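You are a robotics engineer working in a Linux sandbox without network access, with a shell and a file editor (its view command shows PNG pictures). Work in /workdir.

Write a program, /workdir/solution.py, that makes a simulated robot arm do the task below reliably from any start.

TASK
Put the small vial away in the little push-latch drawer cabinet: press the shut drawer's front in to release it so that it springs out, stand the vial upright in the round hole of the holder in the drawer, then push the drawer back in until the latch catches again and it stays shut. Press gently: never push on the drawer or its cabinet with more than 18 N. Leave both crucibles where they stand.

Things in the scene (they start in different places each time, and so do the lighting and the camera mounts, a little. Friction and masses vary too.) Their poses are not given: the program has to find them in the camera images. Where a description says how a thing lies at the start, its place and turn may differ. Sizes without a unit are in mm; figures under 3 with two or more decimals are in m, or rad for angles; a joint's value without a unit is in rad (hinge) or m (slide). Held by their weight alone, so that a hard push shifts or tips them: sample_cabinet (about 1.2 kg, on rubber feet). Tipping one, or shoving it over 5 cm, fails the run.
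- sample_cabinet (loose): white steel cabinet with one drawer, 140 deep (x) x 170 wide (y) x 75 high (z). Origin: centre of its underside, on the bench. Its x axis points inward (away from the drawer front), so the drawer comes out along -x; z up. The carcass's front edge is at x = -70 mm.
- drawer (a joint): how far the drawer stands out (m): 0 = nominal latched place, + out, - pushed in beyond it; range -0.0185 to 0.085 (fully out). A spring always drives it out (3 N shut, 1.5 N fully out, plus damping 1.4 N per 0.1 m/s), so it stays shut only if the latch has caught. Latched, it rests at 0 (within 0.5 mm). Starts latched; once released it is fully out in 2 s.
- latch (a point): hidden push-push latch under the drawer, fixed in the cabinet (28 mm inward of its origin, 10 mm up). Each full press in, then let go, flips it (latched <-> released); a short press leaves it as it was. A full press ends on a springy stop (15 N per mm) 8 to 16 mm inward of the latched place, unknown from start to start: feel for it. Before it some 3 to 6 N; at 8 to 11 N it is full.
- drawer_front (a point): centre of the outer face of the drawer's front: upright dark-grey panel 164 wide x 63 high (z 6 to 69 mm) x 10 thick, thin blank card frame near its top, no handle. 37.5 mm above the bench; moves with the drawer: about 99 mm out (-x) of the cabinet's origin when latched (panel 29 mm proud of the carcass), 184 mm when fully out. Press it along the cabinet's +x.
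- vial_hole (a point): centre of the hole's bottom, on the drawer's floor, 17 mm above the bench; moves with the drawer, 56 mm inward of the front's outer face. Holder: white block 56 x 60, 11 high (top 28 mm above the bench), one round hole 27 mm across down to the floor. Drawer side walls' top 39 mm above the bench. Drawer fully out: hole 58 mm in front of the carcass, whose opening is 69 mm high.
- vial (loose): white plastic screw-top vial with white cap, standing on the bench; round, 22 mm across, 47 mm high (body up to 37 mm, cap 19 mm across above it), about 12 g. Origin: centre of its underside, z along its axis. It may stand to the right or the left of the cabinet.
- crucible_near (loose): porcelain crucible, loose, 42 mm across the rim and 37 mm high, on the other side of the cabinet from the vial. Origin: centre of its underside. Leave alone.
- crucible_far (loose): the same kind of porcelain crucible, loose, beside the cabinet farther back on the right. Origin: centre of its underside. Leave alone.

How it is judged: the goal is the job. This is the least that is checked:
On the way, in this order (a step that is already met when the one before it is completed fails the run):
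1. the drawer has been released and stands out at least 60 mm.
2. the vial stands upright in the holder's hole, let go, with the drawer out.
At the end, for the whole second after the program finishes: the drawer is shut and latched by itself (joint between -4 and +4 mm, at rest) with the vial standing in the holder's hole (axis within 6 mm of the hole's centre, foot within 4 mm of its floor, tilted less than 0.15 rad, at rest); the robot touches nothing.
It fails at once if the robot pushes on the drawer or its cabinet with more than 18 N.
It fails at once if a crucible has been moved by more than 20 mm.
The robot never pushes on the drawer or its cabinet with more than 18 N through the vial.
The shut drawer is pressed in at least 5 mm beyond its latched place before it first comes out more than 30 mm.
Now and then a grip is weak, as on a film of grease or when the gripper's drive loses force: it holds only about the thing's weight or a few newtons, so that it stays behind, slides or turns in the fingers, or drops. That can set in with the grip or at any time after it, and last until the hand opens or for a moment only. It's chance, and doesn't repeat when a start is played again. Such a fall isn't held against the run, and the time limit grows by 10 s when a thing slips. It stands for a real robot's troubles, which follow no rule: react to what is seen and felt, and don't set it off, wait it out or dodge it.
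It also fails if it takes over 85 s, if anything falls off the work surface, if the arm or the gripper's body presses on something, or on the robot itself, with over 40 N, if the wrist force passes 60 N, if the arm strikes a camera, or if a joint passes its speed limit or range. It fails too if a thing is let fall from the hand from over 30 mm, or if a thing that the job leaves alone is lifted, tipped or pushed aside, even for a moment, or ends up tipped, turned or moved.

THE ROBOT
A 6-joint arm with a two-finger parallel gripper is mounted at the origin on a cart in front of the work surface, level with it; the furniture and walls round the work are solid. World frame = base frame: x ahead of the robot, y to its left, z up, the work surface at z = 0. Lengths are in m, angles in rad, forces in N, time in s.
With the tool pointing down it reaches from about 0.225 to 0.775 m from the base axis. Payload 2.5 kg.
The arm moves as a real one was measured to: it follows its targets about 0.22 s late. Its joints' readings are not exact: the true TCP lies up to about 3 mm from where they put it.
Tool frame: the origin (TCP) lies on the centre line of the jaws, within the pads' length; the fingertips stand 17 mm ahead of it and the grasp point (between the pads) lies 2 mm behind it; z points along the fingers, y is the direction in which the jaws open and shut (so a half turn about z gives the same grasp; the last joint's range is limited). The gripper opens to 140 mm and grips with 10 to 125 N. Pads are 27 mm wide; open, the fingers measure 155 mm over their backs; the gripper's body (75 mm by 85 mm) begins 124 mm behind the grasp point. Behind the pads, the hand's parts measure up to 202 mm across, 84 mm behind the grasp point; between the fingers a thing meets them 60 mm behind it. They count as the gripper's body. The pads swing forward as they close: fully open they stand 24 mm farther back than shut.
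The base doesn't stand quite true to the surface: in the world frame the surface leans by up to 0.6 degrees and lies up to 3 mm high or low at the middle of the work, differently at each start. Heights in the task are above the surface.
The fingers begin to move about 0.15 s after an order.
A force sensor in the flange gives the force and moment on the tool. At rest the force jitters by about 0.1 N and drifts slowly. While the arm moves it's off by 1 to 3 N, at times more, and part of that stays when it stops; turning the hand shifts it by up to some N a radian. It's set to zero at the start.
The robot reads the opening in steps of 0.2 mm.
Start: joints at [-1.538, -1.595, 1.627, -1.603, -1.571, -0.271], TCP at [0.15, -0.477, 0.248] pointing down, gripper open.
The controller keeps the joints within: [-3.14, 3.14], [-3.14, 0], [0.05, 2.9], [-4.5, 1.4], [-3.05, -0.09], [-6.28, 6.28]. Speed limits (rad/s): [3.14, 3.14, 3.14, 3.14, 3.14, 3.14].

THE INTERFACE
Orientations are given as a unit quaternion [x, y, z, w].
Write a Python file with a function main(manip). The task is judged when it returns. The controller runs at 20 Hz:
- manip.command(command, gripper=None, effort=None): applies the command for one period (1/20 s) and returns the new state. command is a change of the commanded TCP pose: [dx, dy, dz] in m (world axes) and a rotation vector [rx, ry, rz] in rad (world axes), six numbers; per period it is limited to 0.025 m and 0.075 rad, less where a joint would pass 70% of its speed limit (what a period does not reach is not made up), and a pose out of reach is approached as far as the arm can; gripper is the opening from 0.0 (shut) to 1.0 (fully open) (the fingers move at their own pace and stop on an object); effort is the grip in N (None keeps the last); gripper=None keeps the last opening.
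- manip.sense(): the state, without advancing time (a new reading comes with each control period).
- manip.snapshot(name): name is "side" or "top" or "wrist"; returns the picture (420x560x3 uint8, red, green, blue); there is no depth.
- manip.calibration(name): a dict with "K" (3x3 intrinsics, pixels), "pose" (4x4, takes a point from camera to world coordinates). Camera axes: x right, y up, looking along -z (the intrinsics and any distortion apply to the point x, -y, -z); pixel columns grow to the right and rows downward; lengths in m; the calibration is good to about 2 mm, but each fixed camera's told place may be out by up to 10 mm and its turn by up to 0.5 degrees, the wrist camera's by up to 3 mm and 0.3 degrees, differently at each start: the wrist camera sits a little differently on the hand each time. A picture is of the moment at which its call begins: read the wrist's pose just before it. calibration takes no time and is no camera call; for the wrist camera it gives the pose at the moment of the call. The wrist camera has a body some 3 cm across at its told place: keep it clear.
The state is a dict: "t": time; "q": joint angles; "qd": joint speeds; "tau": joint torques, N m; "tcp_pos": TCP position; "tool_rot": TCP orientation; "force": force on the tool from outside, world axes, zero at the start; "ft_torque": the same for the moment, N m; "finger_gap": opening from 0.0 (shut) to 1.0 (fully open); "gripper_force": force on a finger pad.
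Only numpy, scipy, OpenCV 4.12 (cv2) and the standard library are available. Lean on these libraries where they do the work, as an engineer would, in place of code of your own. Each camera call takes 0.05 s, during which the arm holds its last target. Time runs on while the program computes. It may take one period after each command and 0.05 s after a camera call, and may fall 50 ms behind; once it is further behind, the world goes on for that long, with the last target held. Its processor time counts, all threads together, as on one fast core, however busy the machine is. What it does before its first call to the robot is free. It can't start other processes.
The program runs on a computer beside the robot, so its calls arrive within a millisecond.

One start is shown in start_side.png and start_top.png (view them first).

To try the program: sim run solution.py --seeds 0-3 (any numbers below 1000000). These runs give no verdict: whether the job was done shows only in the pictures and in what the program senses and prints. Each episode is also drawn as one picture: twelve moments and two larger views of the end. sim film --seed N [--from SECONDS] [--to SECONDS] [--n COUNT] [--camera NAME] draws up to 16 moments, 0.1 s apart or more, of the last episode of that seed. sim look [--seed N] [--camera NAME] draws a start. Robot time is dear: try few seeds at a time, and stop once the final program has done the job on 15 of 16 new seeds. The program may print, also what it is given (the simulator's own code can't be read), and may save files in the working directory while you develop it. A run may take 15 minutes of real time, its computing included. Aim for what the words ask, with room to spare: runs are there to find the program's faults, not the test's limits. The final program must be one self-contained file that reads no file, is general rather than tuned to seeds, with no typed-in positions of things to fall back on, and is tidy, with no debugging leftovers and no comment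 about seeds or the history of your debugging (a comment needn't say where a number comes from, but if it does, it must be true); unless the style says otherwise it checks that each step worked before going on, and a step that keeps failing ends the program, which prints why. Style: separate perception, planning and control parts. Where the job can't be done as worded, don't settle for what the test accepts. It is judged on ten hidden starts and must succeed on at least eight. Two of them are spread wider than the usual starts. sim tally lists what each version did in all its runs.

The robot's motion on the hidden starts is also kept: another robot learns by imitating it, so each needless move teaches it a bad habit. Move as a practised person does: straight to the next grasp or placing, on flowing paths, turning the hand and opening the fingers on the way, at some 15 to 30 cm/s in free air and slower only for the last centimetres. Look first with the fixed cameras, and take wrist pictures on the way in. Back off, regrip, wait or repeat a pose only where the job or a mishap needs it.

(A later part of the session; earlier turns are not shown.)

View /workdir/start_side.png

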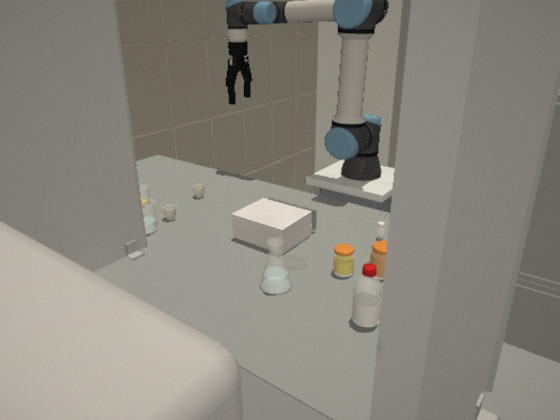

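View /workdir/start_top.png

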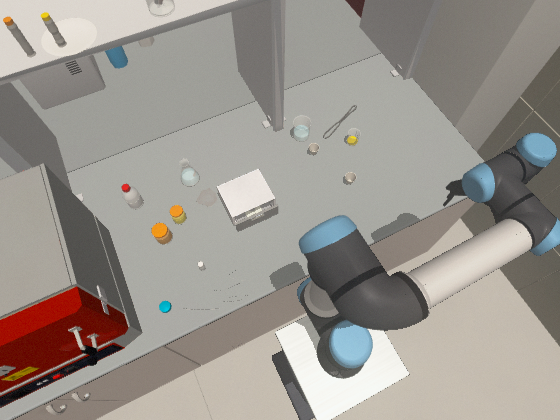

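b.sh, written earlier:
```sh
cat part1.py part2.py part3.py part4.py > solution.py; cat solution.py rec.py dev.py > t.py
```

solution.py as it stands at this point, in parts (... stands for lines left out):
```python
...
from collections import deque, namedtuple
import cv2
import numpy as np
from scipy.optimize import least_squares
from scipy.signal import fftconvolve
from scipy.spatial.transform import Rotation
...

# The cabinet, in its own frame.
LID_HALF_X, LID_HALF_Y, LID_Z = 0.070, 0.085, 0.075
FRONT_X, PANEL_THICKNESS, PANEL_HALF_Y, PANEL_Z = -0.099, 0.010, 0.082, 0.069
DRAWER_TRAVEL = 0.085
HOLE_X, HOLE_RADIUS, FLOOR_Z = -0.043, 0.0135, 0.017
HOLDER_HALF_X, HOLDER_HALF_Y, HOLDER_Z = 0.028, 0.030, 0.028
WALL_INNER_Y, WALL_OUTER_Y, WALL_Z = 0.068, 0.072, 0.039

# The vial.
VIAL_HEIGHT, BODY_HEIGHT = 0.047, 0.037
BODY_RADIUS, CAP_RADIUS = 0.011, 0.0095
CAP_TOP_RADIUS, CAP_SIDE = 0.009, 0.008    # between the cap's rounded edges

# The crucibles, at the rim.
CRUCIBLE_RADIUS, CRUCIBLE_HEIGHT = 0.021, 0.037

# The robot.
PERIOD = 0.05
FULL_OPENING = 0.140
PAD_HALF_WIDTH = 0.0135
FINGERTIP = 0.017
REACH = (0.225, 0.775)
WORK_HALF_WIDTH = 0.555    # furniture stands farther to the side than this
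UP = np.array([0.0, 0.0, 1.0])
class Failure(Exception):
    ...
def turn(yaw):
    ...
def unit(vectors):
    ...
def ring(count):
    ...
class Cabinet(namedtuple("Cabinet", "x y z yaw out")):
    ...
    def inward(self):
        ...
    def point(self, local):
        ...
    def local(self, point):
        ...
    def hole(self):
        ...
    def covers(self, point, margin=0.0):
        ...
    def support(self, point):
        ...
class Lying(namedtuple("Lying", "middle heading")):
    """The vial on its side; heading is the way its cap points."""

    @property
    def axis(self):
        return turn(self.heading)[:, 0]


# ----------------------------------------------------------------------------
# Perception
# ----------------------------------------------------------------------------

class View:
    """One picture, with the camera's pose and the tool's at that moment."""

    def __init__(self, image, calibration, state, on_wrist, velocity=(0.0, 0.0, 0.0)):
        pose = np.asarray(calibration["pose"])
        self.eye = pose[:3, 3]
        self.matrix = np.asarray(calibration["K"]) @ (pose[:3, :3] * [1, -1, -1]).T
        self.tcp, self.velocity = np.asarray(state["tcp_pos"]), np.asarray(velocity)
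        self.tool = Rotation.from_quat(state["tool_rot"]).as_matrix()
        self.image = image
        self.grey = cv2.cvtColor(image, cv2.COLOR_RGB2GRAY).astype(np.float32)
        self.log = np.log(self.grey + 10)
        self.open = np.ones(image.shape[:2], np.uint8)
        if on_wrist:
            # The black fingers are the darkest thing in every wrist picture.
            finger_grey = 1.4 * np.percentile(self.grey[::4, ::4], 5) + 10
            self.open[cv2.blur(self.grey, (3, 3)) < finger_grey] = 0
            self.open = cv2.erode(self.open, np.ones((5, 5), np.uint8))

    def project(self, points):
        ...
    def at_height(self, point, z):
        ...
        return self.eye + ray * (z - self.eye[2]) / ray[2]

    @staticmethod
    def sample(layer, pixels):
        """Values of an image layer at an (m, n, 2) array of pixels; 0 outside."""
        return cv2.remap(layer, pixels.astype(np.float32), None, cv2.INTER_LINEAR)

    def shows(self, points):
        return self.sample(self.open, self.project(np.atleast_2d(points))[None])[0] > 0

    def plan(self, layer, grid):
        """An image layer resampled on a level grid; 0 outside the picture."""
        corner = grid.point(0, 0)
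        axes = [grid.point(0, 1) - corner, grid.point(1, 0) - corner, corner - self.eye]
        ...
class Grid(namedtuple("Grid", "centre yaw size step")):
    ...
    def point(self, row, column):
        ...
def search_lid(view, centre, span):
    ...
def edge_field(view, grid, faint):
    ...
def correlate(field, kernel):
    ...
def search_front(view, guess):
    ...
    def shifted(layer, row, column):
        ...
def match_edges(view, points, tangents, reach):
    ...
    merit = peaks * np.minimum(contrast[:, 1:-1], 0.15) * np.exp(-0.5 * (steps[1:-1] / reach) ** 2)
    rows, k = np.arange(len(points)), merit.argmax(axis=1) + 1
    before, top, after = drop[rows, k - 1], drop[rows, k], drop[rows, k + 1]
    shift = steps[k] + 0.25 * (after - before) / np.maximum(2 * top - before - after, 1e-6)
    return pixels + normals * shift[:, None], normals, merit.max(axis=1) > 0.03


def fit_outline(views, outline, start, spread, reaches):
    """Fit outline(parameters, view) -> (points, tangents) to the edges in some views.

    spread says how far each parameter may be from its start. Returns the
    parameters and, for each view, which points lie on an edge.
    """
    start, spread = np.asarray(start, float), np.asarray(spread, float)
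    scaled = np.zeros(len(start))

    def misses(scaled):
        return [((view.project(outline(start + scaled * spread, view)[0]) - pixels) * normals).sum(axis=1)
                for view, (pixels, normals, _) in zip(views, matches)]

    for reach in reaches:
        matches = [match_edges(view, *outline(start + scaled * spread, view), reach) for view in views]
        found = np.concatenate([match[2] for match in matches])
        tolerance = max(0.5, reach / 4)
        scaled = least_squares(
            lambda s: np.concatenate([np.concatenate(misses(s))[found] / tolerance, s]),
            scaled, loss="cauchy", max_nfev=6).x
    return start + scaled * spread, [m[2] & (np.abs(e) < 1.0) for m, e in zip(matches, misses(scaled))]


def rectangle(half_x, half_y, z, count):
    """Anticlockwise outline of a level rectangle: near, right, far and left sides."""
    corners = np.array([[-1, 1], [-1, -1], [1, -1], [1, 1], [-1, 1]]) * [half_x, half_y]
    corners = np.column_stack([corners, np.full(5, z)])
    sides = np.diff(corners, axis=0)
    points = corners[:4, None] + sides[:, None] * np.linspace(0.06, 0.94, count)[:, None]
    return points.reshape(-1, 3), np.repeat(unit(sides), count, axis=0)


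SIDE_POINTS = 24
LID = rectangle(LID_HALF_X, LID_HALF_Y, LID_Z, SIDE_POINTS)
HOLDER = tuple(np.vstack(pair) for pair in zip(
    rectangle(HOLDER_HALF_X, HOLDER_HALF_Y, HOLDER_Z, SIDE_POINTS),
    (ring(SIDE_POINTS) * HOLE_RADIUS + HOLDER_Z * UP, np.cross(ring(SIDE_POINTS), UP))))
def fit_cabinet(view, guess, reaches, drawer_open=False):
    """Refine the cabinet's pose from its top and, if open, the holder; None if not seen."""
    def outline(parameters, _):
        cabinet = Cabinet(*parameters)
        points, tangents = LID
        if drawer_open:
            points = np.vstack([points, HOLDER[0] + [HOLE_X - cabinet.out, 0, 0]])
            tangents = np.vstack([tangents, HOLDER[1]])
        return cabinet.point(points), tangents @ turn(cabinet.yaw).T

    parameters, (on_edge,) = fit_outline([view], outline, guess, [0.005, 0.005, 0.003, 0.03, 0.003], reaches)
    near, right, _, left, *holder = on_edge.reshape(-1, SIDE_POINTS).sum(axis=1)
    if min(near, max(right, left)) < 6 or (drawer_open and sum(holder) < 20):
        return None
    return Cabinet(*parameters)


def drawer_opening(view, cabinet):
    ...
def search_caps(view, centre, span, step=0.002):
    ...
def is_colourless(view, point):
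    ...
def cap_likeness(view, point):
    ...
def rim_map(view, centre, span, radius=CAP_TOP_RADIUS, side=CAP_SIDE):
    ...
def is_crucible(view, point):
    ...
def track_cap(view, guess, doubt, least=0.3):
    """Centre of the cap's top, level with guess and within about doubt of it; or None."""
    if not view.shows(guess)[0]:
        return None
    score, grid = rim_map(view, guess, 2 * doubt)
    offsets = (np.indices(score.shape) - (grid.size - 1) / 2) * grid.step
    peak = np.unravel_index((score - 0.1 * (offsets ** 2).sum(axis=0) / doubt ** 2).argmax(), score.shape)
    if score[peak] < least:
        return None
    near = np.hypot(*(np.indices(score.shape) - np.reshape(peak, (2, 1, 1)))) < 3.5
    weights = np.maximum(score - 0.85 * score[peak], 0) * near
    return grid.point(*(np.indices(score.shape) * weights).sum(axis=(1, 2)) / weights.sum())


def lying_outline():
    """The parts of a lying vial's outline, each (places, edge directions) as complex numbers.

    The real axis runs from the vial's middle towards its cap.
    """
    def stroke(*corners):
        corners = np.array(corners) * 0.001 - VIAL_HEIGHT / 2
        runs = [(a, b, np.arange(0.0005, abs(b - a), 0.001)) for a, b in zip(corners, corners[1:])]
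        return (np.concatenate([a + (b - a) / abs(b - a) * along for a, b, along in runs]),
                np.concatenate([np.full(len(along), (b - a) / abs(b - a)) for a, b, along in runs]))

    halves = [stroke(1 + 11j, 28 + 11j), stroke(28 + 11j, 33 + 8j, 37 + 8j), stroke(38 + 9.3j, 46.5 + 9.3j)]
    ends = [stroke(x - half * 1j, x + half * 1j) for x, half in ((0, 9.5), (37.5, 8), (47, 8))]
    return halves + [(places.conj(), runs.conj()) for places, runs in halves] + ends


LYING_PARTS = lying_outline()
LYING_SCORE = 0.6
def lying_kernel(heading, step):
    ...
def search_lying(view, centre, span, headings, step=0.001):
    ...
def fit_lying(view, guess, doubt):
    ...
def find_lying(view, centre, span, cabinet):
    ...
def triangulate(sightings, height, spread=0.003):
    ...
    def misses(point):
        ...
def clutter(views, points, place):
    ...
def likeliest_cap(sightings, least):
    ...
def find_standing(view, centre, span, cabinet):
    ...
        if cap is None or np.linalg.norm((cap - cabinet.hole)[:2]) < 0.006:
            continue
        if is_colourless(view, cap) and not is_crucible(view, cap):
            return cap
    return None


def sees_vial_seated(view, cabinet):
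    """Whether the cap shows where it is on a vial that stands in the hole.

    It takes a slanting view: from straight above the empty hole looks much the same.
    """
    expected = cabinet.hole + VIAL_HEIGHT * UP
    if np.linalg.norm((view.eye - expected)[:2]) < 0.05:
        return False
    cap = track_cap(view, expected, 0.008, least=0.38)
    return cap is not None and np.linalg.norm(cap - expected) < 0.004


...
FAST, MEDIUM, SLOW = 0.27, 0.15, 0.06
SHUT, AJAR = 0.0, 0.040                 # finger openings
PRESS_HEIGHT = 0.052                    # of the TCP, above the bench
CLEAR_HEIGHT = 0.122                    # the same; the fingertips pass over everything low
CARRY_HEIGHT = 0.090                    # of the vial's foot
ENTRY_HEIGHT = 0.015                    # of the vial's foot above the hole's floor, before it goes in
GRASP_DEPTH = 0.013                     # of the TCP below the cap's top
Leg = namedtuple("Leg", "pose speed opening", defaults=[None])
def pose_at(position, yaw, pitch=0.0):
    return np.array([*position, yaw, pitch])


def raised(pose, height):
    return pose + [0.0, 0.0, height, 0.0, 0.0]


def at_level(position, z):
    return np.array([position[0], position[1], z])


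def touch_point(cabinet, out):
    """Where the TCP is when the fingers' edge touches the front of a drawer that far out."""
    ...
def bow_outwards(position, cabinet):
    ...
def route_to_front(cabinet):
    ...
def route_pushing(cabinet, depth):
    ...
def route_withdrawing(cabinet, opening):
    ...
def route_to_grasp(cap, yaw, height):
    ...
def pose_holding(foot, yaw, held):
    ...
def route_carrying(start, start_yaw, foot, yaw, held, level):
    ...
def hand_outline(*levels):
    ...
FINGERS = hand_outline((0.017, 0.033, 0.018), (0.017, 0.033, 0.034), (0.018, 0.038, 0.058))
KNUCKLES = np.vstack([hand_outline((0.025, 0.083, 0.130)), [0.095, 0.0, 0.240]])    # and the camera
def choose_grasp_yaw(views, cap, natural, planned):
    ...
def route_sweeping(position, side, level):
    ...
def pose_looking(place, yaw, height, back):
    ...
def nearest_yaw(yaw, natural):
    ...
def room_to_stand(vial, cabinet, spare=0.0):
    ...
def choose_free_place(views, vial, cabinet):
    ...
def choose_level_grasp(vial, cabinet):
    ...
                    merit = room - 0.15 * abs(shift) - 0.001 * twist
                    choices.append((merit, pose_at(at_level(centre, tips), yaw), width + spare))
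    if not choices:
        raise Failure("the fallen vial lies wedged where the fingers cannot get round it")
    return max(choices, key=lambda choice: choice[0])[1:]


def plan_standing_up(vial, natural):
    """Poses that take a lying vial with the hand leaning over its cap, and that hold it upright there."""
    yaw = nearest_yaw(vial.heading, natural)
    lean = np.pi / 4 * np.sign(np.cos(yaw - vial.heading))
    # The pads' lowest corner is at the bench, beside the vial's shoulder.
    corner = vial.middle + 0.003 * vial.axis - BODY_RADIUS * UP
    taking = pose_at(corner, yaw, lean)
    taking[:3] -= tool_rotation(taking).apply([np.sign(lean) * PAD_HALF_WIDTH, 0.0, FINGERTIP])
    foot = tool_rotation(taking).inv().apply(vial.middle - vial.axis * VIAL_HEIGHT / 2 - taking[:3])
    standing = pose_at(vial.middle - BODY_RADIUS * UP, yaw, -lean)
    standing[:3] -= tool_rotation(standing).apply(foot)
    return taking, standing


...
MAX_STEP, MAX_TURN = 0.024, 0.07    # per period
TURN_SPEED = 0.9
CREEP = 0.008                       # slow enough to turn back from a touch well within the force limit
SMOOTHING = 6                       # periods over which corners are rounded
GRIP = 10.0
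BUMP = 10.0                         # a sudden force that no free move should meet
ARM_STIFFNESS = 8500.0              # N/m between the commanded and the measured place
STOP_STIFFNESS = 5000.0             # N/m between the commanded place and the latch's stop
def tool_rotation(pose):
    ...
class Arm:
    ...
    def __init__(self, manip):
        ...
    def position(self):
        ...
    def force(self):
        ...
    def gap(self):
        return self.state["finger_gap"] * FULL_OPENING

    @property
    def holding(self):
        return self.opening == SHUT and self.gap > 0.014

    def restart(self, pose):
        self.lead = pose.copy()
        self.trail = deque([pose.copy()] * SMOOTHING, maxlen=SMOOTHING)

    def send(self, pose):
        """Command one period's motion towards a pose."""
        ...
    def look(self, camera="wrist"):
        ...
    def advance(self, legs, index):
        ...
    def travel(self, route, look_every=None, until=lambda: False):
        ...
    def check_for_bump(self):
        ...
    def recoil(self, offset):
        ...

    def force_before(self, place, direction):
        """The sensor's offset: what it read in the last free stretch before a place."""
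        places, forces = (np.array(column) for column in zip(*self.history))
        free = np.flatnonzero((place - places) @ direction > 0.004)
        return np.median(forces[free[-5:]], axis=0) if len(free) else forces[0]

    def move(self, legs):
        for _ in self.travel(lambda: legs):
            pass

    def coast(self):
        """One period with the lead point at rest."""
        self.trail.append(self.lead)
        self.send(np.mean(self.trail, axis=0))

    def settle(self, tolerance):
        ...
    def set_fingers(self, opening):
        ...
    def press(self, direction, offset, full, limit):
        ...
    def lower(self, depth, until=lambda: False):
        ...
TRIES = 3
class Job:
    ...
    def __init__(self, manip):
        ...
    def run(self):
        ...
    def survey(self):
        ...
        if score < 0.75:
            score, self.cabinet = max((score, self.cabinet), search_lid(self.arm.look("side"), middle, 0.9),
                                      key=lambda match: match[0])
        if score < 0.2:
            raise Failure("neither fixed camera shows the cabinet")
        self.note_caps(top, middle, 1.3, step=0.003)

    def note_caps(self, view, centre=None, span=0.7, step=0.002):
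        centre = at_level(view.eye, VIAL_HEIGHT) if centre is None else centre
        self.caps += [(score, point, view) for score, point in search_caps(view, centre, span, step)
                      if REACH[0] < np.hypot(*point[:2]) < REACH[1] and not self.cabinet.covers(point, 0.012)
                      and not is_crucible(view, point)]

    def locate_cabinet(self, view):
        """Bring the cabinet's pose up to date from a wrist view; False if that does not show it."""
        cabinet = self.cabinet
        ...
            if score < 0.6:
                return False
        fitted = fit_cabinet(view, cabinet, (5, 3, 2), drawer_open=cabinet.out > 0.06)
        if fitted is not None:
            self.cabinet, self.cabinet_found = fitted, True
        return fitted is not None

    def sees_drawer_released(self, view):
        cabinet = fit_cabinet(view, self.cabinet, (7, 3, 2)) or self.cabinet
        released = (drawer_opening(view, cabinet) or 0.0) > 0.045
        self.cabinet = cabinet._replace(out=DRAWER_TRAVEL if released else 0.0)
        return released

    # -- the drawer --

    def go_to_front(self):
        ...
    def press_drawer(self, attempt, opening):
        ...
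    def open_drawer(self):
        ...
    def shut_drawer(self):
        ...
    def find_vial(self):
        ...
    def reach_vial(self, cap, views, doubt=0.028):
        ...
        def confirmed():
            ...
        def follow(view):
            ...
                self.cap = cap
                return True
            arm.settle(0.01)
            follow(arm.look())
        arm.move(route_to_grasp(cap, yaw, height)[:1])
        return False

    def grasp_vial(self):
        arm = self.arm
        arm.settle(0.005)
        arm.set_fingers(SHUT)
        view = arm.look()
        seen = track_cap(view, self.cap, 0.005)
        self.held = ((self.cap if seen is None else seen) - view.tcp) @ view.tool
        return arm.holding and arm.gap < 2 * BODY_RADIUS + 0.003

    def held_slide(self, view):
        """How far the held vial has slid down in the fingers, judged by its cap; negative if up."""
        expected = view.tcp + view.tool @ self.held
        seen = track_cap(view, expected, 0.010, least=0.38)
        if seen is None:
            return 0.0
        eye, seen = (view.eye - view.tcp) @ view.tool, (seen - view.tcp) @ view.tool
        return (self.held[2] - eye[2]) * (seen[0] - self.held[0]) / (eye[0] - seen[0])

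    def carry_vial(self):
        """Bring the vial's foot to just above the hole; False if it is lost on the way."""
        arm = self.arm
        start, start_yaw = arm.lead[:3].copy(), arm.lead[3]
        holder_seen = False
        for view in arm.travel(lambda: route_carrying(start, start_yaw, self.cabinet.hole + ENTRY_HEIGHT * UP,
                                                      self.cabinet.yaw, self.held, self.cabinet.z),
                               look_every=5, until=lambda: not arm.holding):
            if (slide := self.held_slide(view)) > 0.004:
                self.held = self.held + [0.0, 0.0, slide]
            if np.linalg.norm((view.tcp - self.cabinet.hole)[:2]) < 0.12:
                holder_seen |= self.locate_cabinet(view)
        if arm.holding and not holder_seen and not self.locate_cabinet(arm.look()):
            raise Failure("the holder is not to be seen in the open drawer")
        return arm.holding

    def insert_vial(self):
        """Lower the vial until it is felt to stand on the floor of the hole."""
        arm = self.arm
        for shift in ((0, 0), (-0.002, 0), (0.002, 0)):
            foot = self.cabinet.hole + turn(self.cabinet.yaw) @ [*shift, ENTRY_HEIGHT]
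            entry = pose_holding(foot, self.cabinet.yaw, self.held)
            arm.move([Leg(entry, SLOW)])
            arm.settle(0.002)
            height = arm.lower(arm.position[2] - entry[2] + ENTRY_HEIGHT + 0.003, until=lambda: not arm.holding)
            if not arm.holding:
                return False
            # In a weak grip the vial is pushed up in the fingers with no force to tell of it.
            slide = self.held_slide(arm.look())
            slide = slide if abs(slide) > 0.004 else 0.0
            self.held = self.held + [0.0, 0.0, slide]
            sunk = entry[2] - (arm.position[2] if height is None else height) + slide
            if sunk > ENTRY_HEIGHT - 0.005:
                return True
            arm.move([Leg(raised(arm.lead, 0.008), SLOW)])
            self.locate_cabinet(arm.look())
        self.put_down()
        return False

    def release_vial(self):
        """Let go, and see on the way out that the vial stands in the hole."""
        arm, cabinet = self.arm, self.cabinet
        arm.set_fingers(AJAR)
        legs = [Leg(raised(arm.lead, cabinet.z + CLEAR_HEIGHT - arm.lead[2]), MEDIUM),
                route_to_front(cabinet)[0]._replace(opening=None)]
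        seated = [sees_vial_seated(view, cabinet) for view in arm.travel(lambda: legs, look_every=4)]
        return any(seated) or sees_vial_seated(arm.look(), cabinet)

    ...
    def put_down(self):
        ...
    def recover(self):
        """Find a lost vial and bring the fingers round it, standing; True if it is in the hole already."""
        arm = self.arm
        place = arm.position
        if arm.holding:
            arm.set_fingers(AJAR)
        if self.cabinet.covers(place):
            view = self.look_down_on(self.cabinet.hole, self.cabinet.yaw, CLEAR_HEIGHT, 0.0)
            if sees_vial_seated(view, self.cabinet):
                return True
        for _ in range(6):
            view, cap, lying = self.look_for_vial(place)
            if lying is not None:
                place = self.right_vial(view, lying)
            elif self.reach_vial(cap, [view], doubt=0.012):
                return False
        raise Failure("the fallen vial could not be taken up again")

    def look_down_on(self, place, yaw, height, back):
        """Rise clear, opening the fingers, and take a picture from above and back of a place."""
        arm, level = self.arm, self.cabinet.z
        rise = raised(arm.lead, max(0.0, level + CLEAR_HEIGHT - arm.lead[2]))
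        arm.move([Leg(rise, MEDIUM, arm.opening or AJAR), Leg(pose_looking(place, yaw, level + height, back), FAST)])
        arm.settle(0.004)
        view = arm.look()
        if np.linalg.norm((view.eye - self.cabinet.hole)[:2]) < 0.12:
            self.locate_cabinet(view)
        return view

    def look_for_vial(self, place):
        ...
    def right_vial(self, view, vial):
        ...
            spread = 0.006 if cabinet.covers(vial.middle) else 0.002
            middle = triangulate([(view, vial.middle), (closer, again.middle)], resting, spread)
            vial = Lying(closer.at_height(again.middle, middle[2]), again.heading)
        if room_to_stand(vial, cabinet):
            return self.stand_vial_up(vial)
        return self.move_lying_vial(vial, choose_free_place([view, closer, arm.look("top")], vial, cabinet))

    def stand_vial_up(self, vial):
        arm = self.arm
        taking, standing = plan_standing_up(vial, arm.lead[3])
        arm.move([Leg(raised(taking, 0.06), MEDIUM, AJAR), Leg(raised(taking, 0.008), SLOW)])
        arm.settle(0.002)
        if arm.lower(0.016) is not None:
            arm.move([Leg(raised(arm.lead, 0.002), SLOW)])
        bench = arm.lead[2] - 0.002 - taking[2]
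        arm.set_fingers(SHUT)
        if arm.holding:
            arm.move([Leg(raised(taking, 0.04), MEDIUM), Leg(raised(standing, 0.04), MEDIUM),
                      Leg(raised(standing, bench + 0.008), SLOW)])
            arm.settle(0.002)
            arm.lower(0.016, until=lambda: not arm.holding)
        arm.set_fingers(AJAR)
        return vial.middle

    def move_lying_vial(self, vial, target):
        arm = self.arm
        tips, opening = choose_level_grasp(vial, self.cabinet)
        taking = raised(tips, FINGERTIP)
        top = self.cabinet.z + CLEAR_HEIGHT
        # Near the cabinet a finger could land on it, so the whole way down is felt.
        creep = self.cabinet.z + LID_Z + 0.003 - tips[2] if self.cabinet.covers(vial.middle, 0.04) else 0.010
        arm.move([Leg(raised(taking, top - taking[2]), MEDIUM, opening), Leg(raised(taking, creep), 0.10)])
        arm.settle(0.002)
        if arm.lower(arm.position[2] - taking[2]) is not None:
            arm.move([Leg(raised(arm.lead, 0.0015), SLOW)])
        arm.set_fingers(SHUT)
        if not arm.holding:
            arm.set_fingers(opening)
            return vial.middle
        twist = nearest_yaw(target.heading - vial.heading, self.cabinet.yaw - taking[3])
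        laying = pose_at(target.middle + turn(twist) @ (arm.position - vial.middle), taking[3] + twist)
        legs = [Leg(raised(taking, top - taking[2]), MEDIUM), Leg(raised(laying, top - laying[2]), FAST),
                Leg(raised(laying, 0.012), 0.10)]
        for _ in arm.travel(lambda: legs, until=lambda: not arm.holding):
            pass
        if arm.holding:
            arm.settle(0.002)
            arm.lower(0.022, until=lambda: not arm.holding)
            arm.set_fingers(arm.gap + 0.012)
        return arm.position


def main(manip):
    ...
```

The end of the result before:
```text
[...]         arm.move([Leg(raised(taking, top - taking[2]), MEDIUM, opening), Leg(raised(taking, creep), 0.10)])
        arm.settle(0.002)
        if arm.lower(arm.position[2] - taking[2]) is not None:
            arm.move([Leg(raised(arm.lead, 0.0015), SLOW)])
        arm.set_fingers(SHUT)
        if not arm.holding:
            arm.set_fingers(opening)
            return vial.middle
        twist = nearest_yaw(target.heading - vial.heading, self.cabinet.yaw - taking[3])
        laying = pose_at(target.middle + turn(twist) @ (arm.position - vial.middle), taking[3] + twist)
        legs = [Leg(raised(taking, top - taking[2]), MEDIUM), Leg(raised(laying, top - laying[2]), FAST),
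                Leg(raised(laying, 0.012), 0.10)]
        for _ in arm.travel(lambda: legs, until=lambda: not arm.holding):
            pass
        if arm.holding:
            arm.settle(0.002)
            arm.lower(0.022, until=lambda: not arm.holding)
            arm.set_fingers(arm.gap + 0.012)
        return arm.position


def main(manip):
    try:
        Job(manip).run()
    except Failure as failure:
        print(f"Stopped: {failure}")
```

```bash
cd /workdir; python3 - <<'E'
import re
s=open('part1.py').read()
s=s.replace("WALL_INNER_Y, WALL_OUTER_Y, WALL_Z = 0.068, 0.072, 0.039","WALL_INNER_Y, WALL_OUTER_Y = 0.068, 0.072")
s=s.replace("VIAL_HEIGHT, BODY_HEIGHT = 0.047, 0.037\nBODY_RADIUS, CAP_RADIUS = 0.011, 0.0095\n","VIAL_HEIGHT, BODY_RADIUS = 0.047, 0.011\n")
s=s.replace("on_wrist, velocity=(0.0, 0.0, 0.0)):","on_wrist, velocity=(0, 0, 0)):")
a=s.index("def fit_outline");b=s.index("def rectangle")
s=s[:a]+'''def fit_outline(view, outline, start, spread, reaches):
    """Fit outline(parameters) -> (points, tangents) to the edges in a view.

    spread says how far each parameter may be from its start, and reaches how many
    pixels to look in each round. Returns the parameters and which points lie on an edge.
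    """
    start, spread = np.asarray(start, float), np.asarray(spread, float)
    scaled = np.zeros(len(start))

    def misses(scaled):
        return ((view.project(outline(start + scaled * spread)[0]) - pixels) * normals).sum(axis=1)

    for reach in reaches:
        pixels, normals, found = match_edges(view, *outline(start + scaled * spread), reach)
        tolerance = max(0.5, reach / 4)
        scaled = least_squares(lambda s: np.append(misses(s)[found] / tolerance, s),
                               scaled, loss="cauchy", max_nfev=6).x
    return start + scaled * spread, found & (np.abs(misses(scaled)) < 1.0)


'''+s[b:]
s=s.replace("def outline(parameters, _):","def outline(parameters):").replace("parameters, (on_edge,) = fit_outline([view], outline","parameters, on_edge = fit_outline(view, outline")
s=s.replace("view.open","view.clear").replace("self.open","self.clear")
s=s.replace('''    def shows(self, points):
        return self.sample(self.clear, self.project(np.atleast_2d(points))[None])[0] > 0''','''    def shows(self, point):
        return self.sample(self.clear, self.project(point)[None, None])[0, 0] > 0''').replace("view.shows(guess)[0]","view.shows(guess)")
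s=s.replace("The real axis runs from the vial's middle towards its cap.","The real axis runs from the vial's middle towards its cap; the corners are in mm from its foot.")
s=s.replace("def sees_vial_seated(",'''def held_slide(view, held):
    """How far a vial whose cap was at held in the tool's frame has slid down; negative if up."""
    seen = track_cap(view, view.tcp + view.tool @ held, 0.010, least=0.38)
    if seen is None:
        return 0.0
    eye, seen = (view.eye - view.tcp) @ view.tool, (seen - view.tcp) @ view.tool
    slide = (held[2] - eye[2]) * (seen[0] - held[0]) / (eye[0] - seen[0])
    return slide if abs(slide) > 0.004 else 0.0


def sees_vial_seated(''')
s=s.replace("# ----------------------------------------------------------------------------\n\nclass View","# ----------------------------------------------------------------------------\n\n\nclass View")
open('part1.py','w').write(s)

s=open('part2.py').read()
s=s.replace("def plan_standing_up(",'''def route_laying(vial, target, grasp, cabinet):
    """Carry a lying vial, held at a pose, to just above where it is to lie."""
    twist = nearest_yaw(target.heading - vial.heading, cabinet.yaw - grasp[3])
    end = pose_at(target.middle + turn(twist) @ (grasp[:3] - vial.middle), grasp[3] + twist)
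    return [Leg(cleared(grasp, cabinet.z), MEDIUM), Leg(cleared(end, cabinet.z), FAST), Leg(raised(end, 0.012), 0.10)]


def plan_standing_up(''')
s=s.replace("def at_level(",'''def cleared(pose, level):
    """A pose raised, if need be, to where the fingertips pass over everything low."""
    return raised(pose, max(0.0, level + CLEAR_HEIGHT - pose[2]))


def at_level(''')
open('part2.py','w').write(s)

s=open('part3.py').read()
s=s.replace('''    def move(self, legs):
        for _ in self.travel(lambda: legs):
            pass
''','''    def move(self, legs, until=lambda: False):
        for _ in self.travel(lambda: legs, until=until):
            pass
''')
s=s.replace('''    def restart(self, pose):''','''    def lost_hold(self):
        return not self.holding

    def restart(self, pose):''')
open('part3.py','w').write(s)

s=open('part4.py').read()
a=s.index("    def held_slide");b=s.index("    def carry_vial")
s=s[:a]+s[b:]
s=s.replace('''            if (slide := self.held_slide(view)) > 0.004:
                self.held = self.held + [0.0, 0.0, slide]
''','''            self.held = self.held + [0.0, 0.0, max(held_slide(view, self.held), 0.0)]
''').replace('''            slide = self.held_slide(arm.look())
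            slide = slide if abs(slide) > 0.004 else 0.0
''','''            slide = held_slide(arm.look(), self.held)
''')
a=s.index("        twist = nearest_yaw(target");b=s.index("        if arm.holding:\n            arm.settle(0.002)\n            arm.lower(0.022")
s=s[:a]+"        arm.move(route_laying(vial, target, arm.lead, self.cabinet), until=arm.lost_hold)\n"+s[b:]
s=s.replace("        top = self.cabinet.z + CLEAR_HEIGHT\n","").replace("Leg(raised(taking, top - taking[2]), MEDIUM, opening)","Leg(cleared(taking, self.cabinet.z), MEDIUM, opening)")
s=s.replace("Leg(raised(arm.lead, cabinet.z + CLEAR_HEIGHT - arm.lead[2]), MEDIUM),\n                route","Leg(cleared(arm.lead, cabinet.z), MEDIUM), route")
s=s.replace('''        rise = raised(arm.lead, max(0.0, level + CLEAR_HEIGHT - arm.lead[2]))
        arm.move([Leg(rise, MEDIUM, arm.opening or AJAR), Leg(''','''        arm.move([Leg(cleared(arm.lead, level), MEDIUM, arm.opening or AJAR),
                  Leg(''')
s=s.replace("until=lambda: not arm.holding","until=arm.lost_hold")
s=s.replace("        for shift in ((0, 0), (-0.002, 0), (0.002, 0)):","        for shift in (0.0, -0.002, 0.002):").replace("[*shift, ENTRY_HEIGHT]","[shift, 0.0, ENTRY_HEIGHT]")
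s=s.replace('''    def note_caps(self, view, centre=None, span=0.7, step=0.002):
        centre = at_level(view.eye, VIAL_HEIGHT) if centre is None else centre
''','''    def note_caps(self, view, centre=None, span=0.7, step=0.002):
        """Remember whatever in a view could be the vial's cap."""
        centre = at_level(view.eye, VIAL_HEIGHT) if centre is None else centre
''').replace("if REACH[0] < np.hypot(*point[:2]) < REACH[1] and not self.cabinet.covers(point, 0.012)\n                      and not is_crucible","if REACH[0] < np.hypot(*point[:2]) < REACH[1] + 0.02\n                      and not self.cabinet.covers(point, 0.012) and not is_crucible")
s=s.replace('''    def grasp_vial(self):
''','''    def grasp_vial(self):
        """Close on the vial and see where it sits in the hand; False if what is held is not its width."""
''').replace('''    def stand_vial_up(self, vial):
''','''    def stand_vial_up(self, vial):
        """Take a lying vial with the hand leaning one way and set it down leaning the other."""
''').replace('''    def move_lying_vial(self, vial, target):
''','''    def move_lying_vial(self, vial, target):
        """Take a lying vial from above and lay it at a target; returns where it then is."""
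''').replace('''    def sees_drawer_released(self, view):
''','''    def sees_drawer_released(self, view):
        """Whether the holder has come out from under the carcass; notes the drawer's state."""
''')
s=s.replace('''        yaw = nearest_yaw(vial.heading, cabinet.yaw) if room_to_stand(vial, cabinet) \\
            else choose_level_grasp(vial, cabinet)[0][3]
        closer = self.look_down_on(vial.middle, yaw, CLEAR_HEIGHT, 0.03)''','''        closer = self.look_down_on(vial.middle, nearest_yaw(vial.heading, cabinet.yaw), CLEAR_HEIGHT, 0.03)''')
open('part4.py','w').write(s)
E
sh b.sh; python3 -m pyflakes solution.py 2>&1 | head; awk 'length>120' solution.py
cat > inj2.py <<'E'

_cv=Job.carry_vial
def carry(self):
    m=self.arm.manip
    if not hasattr(m,'done'):
        m.done=0;c0=m.command;rg=np.random.default_rng();t0=m.sense()['t']+rg.uniform(.5,1.6);w=rg.uniform(.0215,.0235)
        def command(c,g=None,e=None):
            if m.done<1 and m.sense()['t']>t0:
                print('SLIP',t0,w);m.done+=1;g=w/.14
            return c0(c,g,e)
        m.command=command
    return _cv(self)
Job.carry_vial=carry
E
cat > inj3.py <<'E'

_pr=Arm.press;_n=[0]
def press(self,d,o,full,limit):
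    _n[0]+=1
    return _pr(self,d,o,full,limit-d*.022 if _n[0] in(1,3) else limit)
Arm.press=press
_rp=route_pushing
def route_pushing(c,depth): return _rp(c,.001 if _n[0] in (0,2) else depth)
E
cat solution.py rec.py inj2.py dev.py > ti.py; sim run ti.py --seeds 110-113 | grep -v -e survey -e press -e drawn; cat solution.py rec.py inj3.py dev.py > ti.py; sim run ti.py --seeds 114-114
```

```text
seed 110: ran (35.8 s)
  peaks (forces smoothed over 0.04 s; joint_speed as a share of its limit): {'wrist_N': 13.13, 'joint_speed': 0.24}
  printed:
     7.35- 9.95 reach_vial True 
     9.95-10.65 grasp_vial True (array([ 0.0003, -0.0002, -0.0125]), array([ 0.6106, -0.3809,  0.037 ,  0.0084,  0.    ]), 0.0206)
    SLIP 11.773465252321694 0.023236922000333702
    10.65-13.35 carry_vial True (array([ 0.0003, -0.0002, -0.0125]), array([0.6574, 0.0338, 0.0028, 0.0096, 0.085 ]), 'entry 0.0694', 'gf 11.9')
    13.75-14.15 lower 0.06870570198762965 
    14.85-15.25 lower 0.06874761644209534 
    16.00-16.40 lower 0.06875777427913524 
    19.15-19.75 lower 0.05035126625390095 
    16.65-19.75 put_down  
    13.35-19.75 insert_vial False 
    20.10-21.30 look_for_vial (array([0.3724, 0.2155, 0.05  ]), None) 
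    21.30-22.75 reach_vial True 
    19.75-22.75 recover False 
    22.75-23.40 grasp_vial True (array([ 0.0011,  0.0011, -0.0124]), array([0.3725, 0.2152, 0.0373, 0.0097, 0.    ]), 0.0206)
    23.40-25.50 carry_vial True (array([ 0.0011,  0.0011, -0.0124]), array([0.6575, 0.0337, 0.0027, 0.0094, 0.085 ]), 'entry 0.0695', 'gf 12.4')
    25.85-27.80 lower 0.05626807469645277 
    25.50-27.85 insert_vial True 
    27.85-29.05 release_vial True 
    29.05-34.50 shut_drawer  
    d/r_608141.pkl
seed 111: ran (24.9 s, 0.05 s of it while the program computed)
  peaks (forces smoothed over 0.04 s; joint_speed as a share of its limit): {'wrist_N': 11.37, 'joint_speed': 0.25}
  printed:
     7.65-10.50 reach_vial True 
    10.50-11.20 grasp_vial True (array([ 0.0007,  0.001 , -0.0124]), array([0.4584, 0.3996, 0.0365, 0.1165, 0.    ]), 0.0206)
    SLIP 12.204763799964125 0.022086460703653596
    11.20-14.30 carry_vial True (array([ 0.0007,  0.001 , -0.0053]), array([ 0.5436, -0.1183,  0.0032,  0.1075,  0.0851]), 'entry 0.0769', 'gf 12.1')
    14.75-16.80 lower 0.06305573149994487 
    14.30-16.85 insert_vial True 
    16.85-18.00 release_vial True 
    18.00-23.55 shut_drawer  
    d/r_550259.pkl
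seed 112: ran (21.55 s)
  peaks (forces smoothed over 0.04 s; joint_speed as a share of its limit): {'wrist_N': 11.31, 'joint_speed': 0.25}
  printed:
     5.90- 8.15 reach_vial True 
     8.15- 8.80 grasp_vial True (array([-0.0004,  0.0015, -0.0128]), array([ 0.4511, -0.3738,  0.035 , -0.279 ,  0.    ]), 0.0206)
    SLIP 9.625659457530803 0.021870819496396535
     8.80-11.20 carry_vial True (array([-0.0004,  0.0015, -0.0081]), array([ 0.5613, -0.0566, -0.0028, -0.2798,  0.0854]), 'entry 0.0733', 'gf 12.1')
    11.70-13.60 lower 0.055661394785187925 
    11.20-13.65 insert_vial True 
    13.65-14.80 release_vial True 
    14.80-20.25 shut_drawer  
    d/r_621783.pkl
seed 113: ran (39.48 s, 0.33 s of it while the program computed)
  peaks (forces smoothed over 0.04 s; joint_speed as a share of its limit): {'wrist_N': 11.31, 'joint_speed': 0.4}
  printed:
     6.30- 8.30 reach_vial True 
     8.30- 8.90 grasp_vial True (array([ 0.0002,  0.0012, -0.0123]), array([0.423 , 0.2216, 0.0365, 0.0742, 0.    ]), 0.0206)
    SLIP 10.275814169996757 0.021910628642866564
     8.90-10.60 carry_vial False (array([ 0.0002,  0.0012, -0.0123]), array([ 0.67  , -0.0545,  0.0026,  0.0742,  0.085 ]), 'entry 0.1208', 'gf 0.0')
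    10.60-11.88 look_for_vial (None, Lying(middle=array([0.5132, 0.1486, 0.015 ]), heading=np.float64(1.5707963267948966))) 
    16.18-17.53 lower 0.024662729161171473 
    20.83-21.78 lower 0.035439966635916115 
    13.98-22.13 stand_vial_up [0.5118 0.1492 0.0142] 
    11.88-22.13 right_vial [0.5118 0.1492 0.0142] 
    22.13-24.88 look_for_vial (array([0.5146, 0.1491, 0.051 ]), None) 
    24.88-26.33 reach_vial True 
    10.60-26.33 recover False 
    26.33-27.03 grasp_vial True (array([ 0.0004,  0.0011, -0.0125]), array([0.5147, 0.1487, 0.0375, 0.0743, 0.    ]), 0.0206)
    27.03-28.98 carry_vial True (array([ 0.0004,  0.0011, -0.0125]), array([ 0.6704, -0.0546,  0.0024,  0.0751,  0.0858]), 'entry 0.0689', 'gf 12.4')
    29.38-31.48 lower 0.054620271676821444 
    28.98-31.53 insert_vial True 
    31.53-32.73 release_vial True 
    32.73-38.18 shut_drawer  
    d/r_599584.pkl
4 run
seed 114: ran (25.85 s)
  peaks (forces smoothed over 0.04 s; joint_speed as a share of its limit): {'wrist_N': 12.85, 'joint_speed': 0.21}
  printed:
     0.00- 0.05 survey  (array([ 0.5898, -0.1191,  0.    ,  0.1   ,  0.    ]), False)
     3.00- 3.65 press 3.2750494433641535 [-3.3 -0.2  1.7]
     0.05- 4.60 press_drawer  0.008
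     7.20- 9.40 press 11.220725049551142 [-7.1  0.1  4. ]
     5.80-10.45 press_drawer  0.0141
    10.65-13.15 reach_vial True 
    13.15-13.80 grasp_vial True (array([ 0.0005,  0.0003, -0.0123]), array([0.5313, 0.2854, 0.0307, 0.1326, 0.    ]), 0.0206)
    13.80-16.50 carry_vial True (array([ 0.0005,  0.0003, -0.0123]), array([ 0.6071, -0.1088, -0.0021,  0.1326,  0.0855]), 'entry 0.0648', 'gf 12.6')
    16.90-18.95 lower 0.050733460300475354 
    16.50-19.00 insert_vial True 
    19.00-20.20 release_vial True 
    22.25-22.95 press 3.133529830689845 [ 0.6 -0.9 -2.9]
    20.20-23.90 press_drawer  0.008
    20.20-24.55 shut_drawer  
    d/r_601457.pkl
seed 114 drawn, picture: /workdir/pics/film_53_114.png
1 run
```

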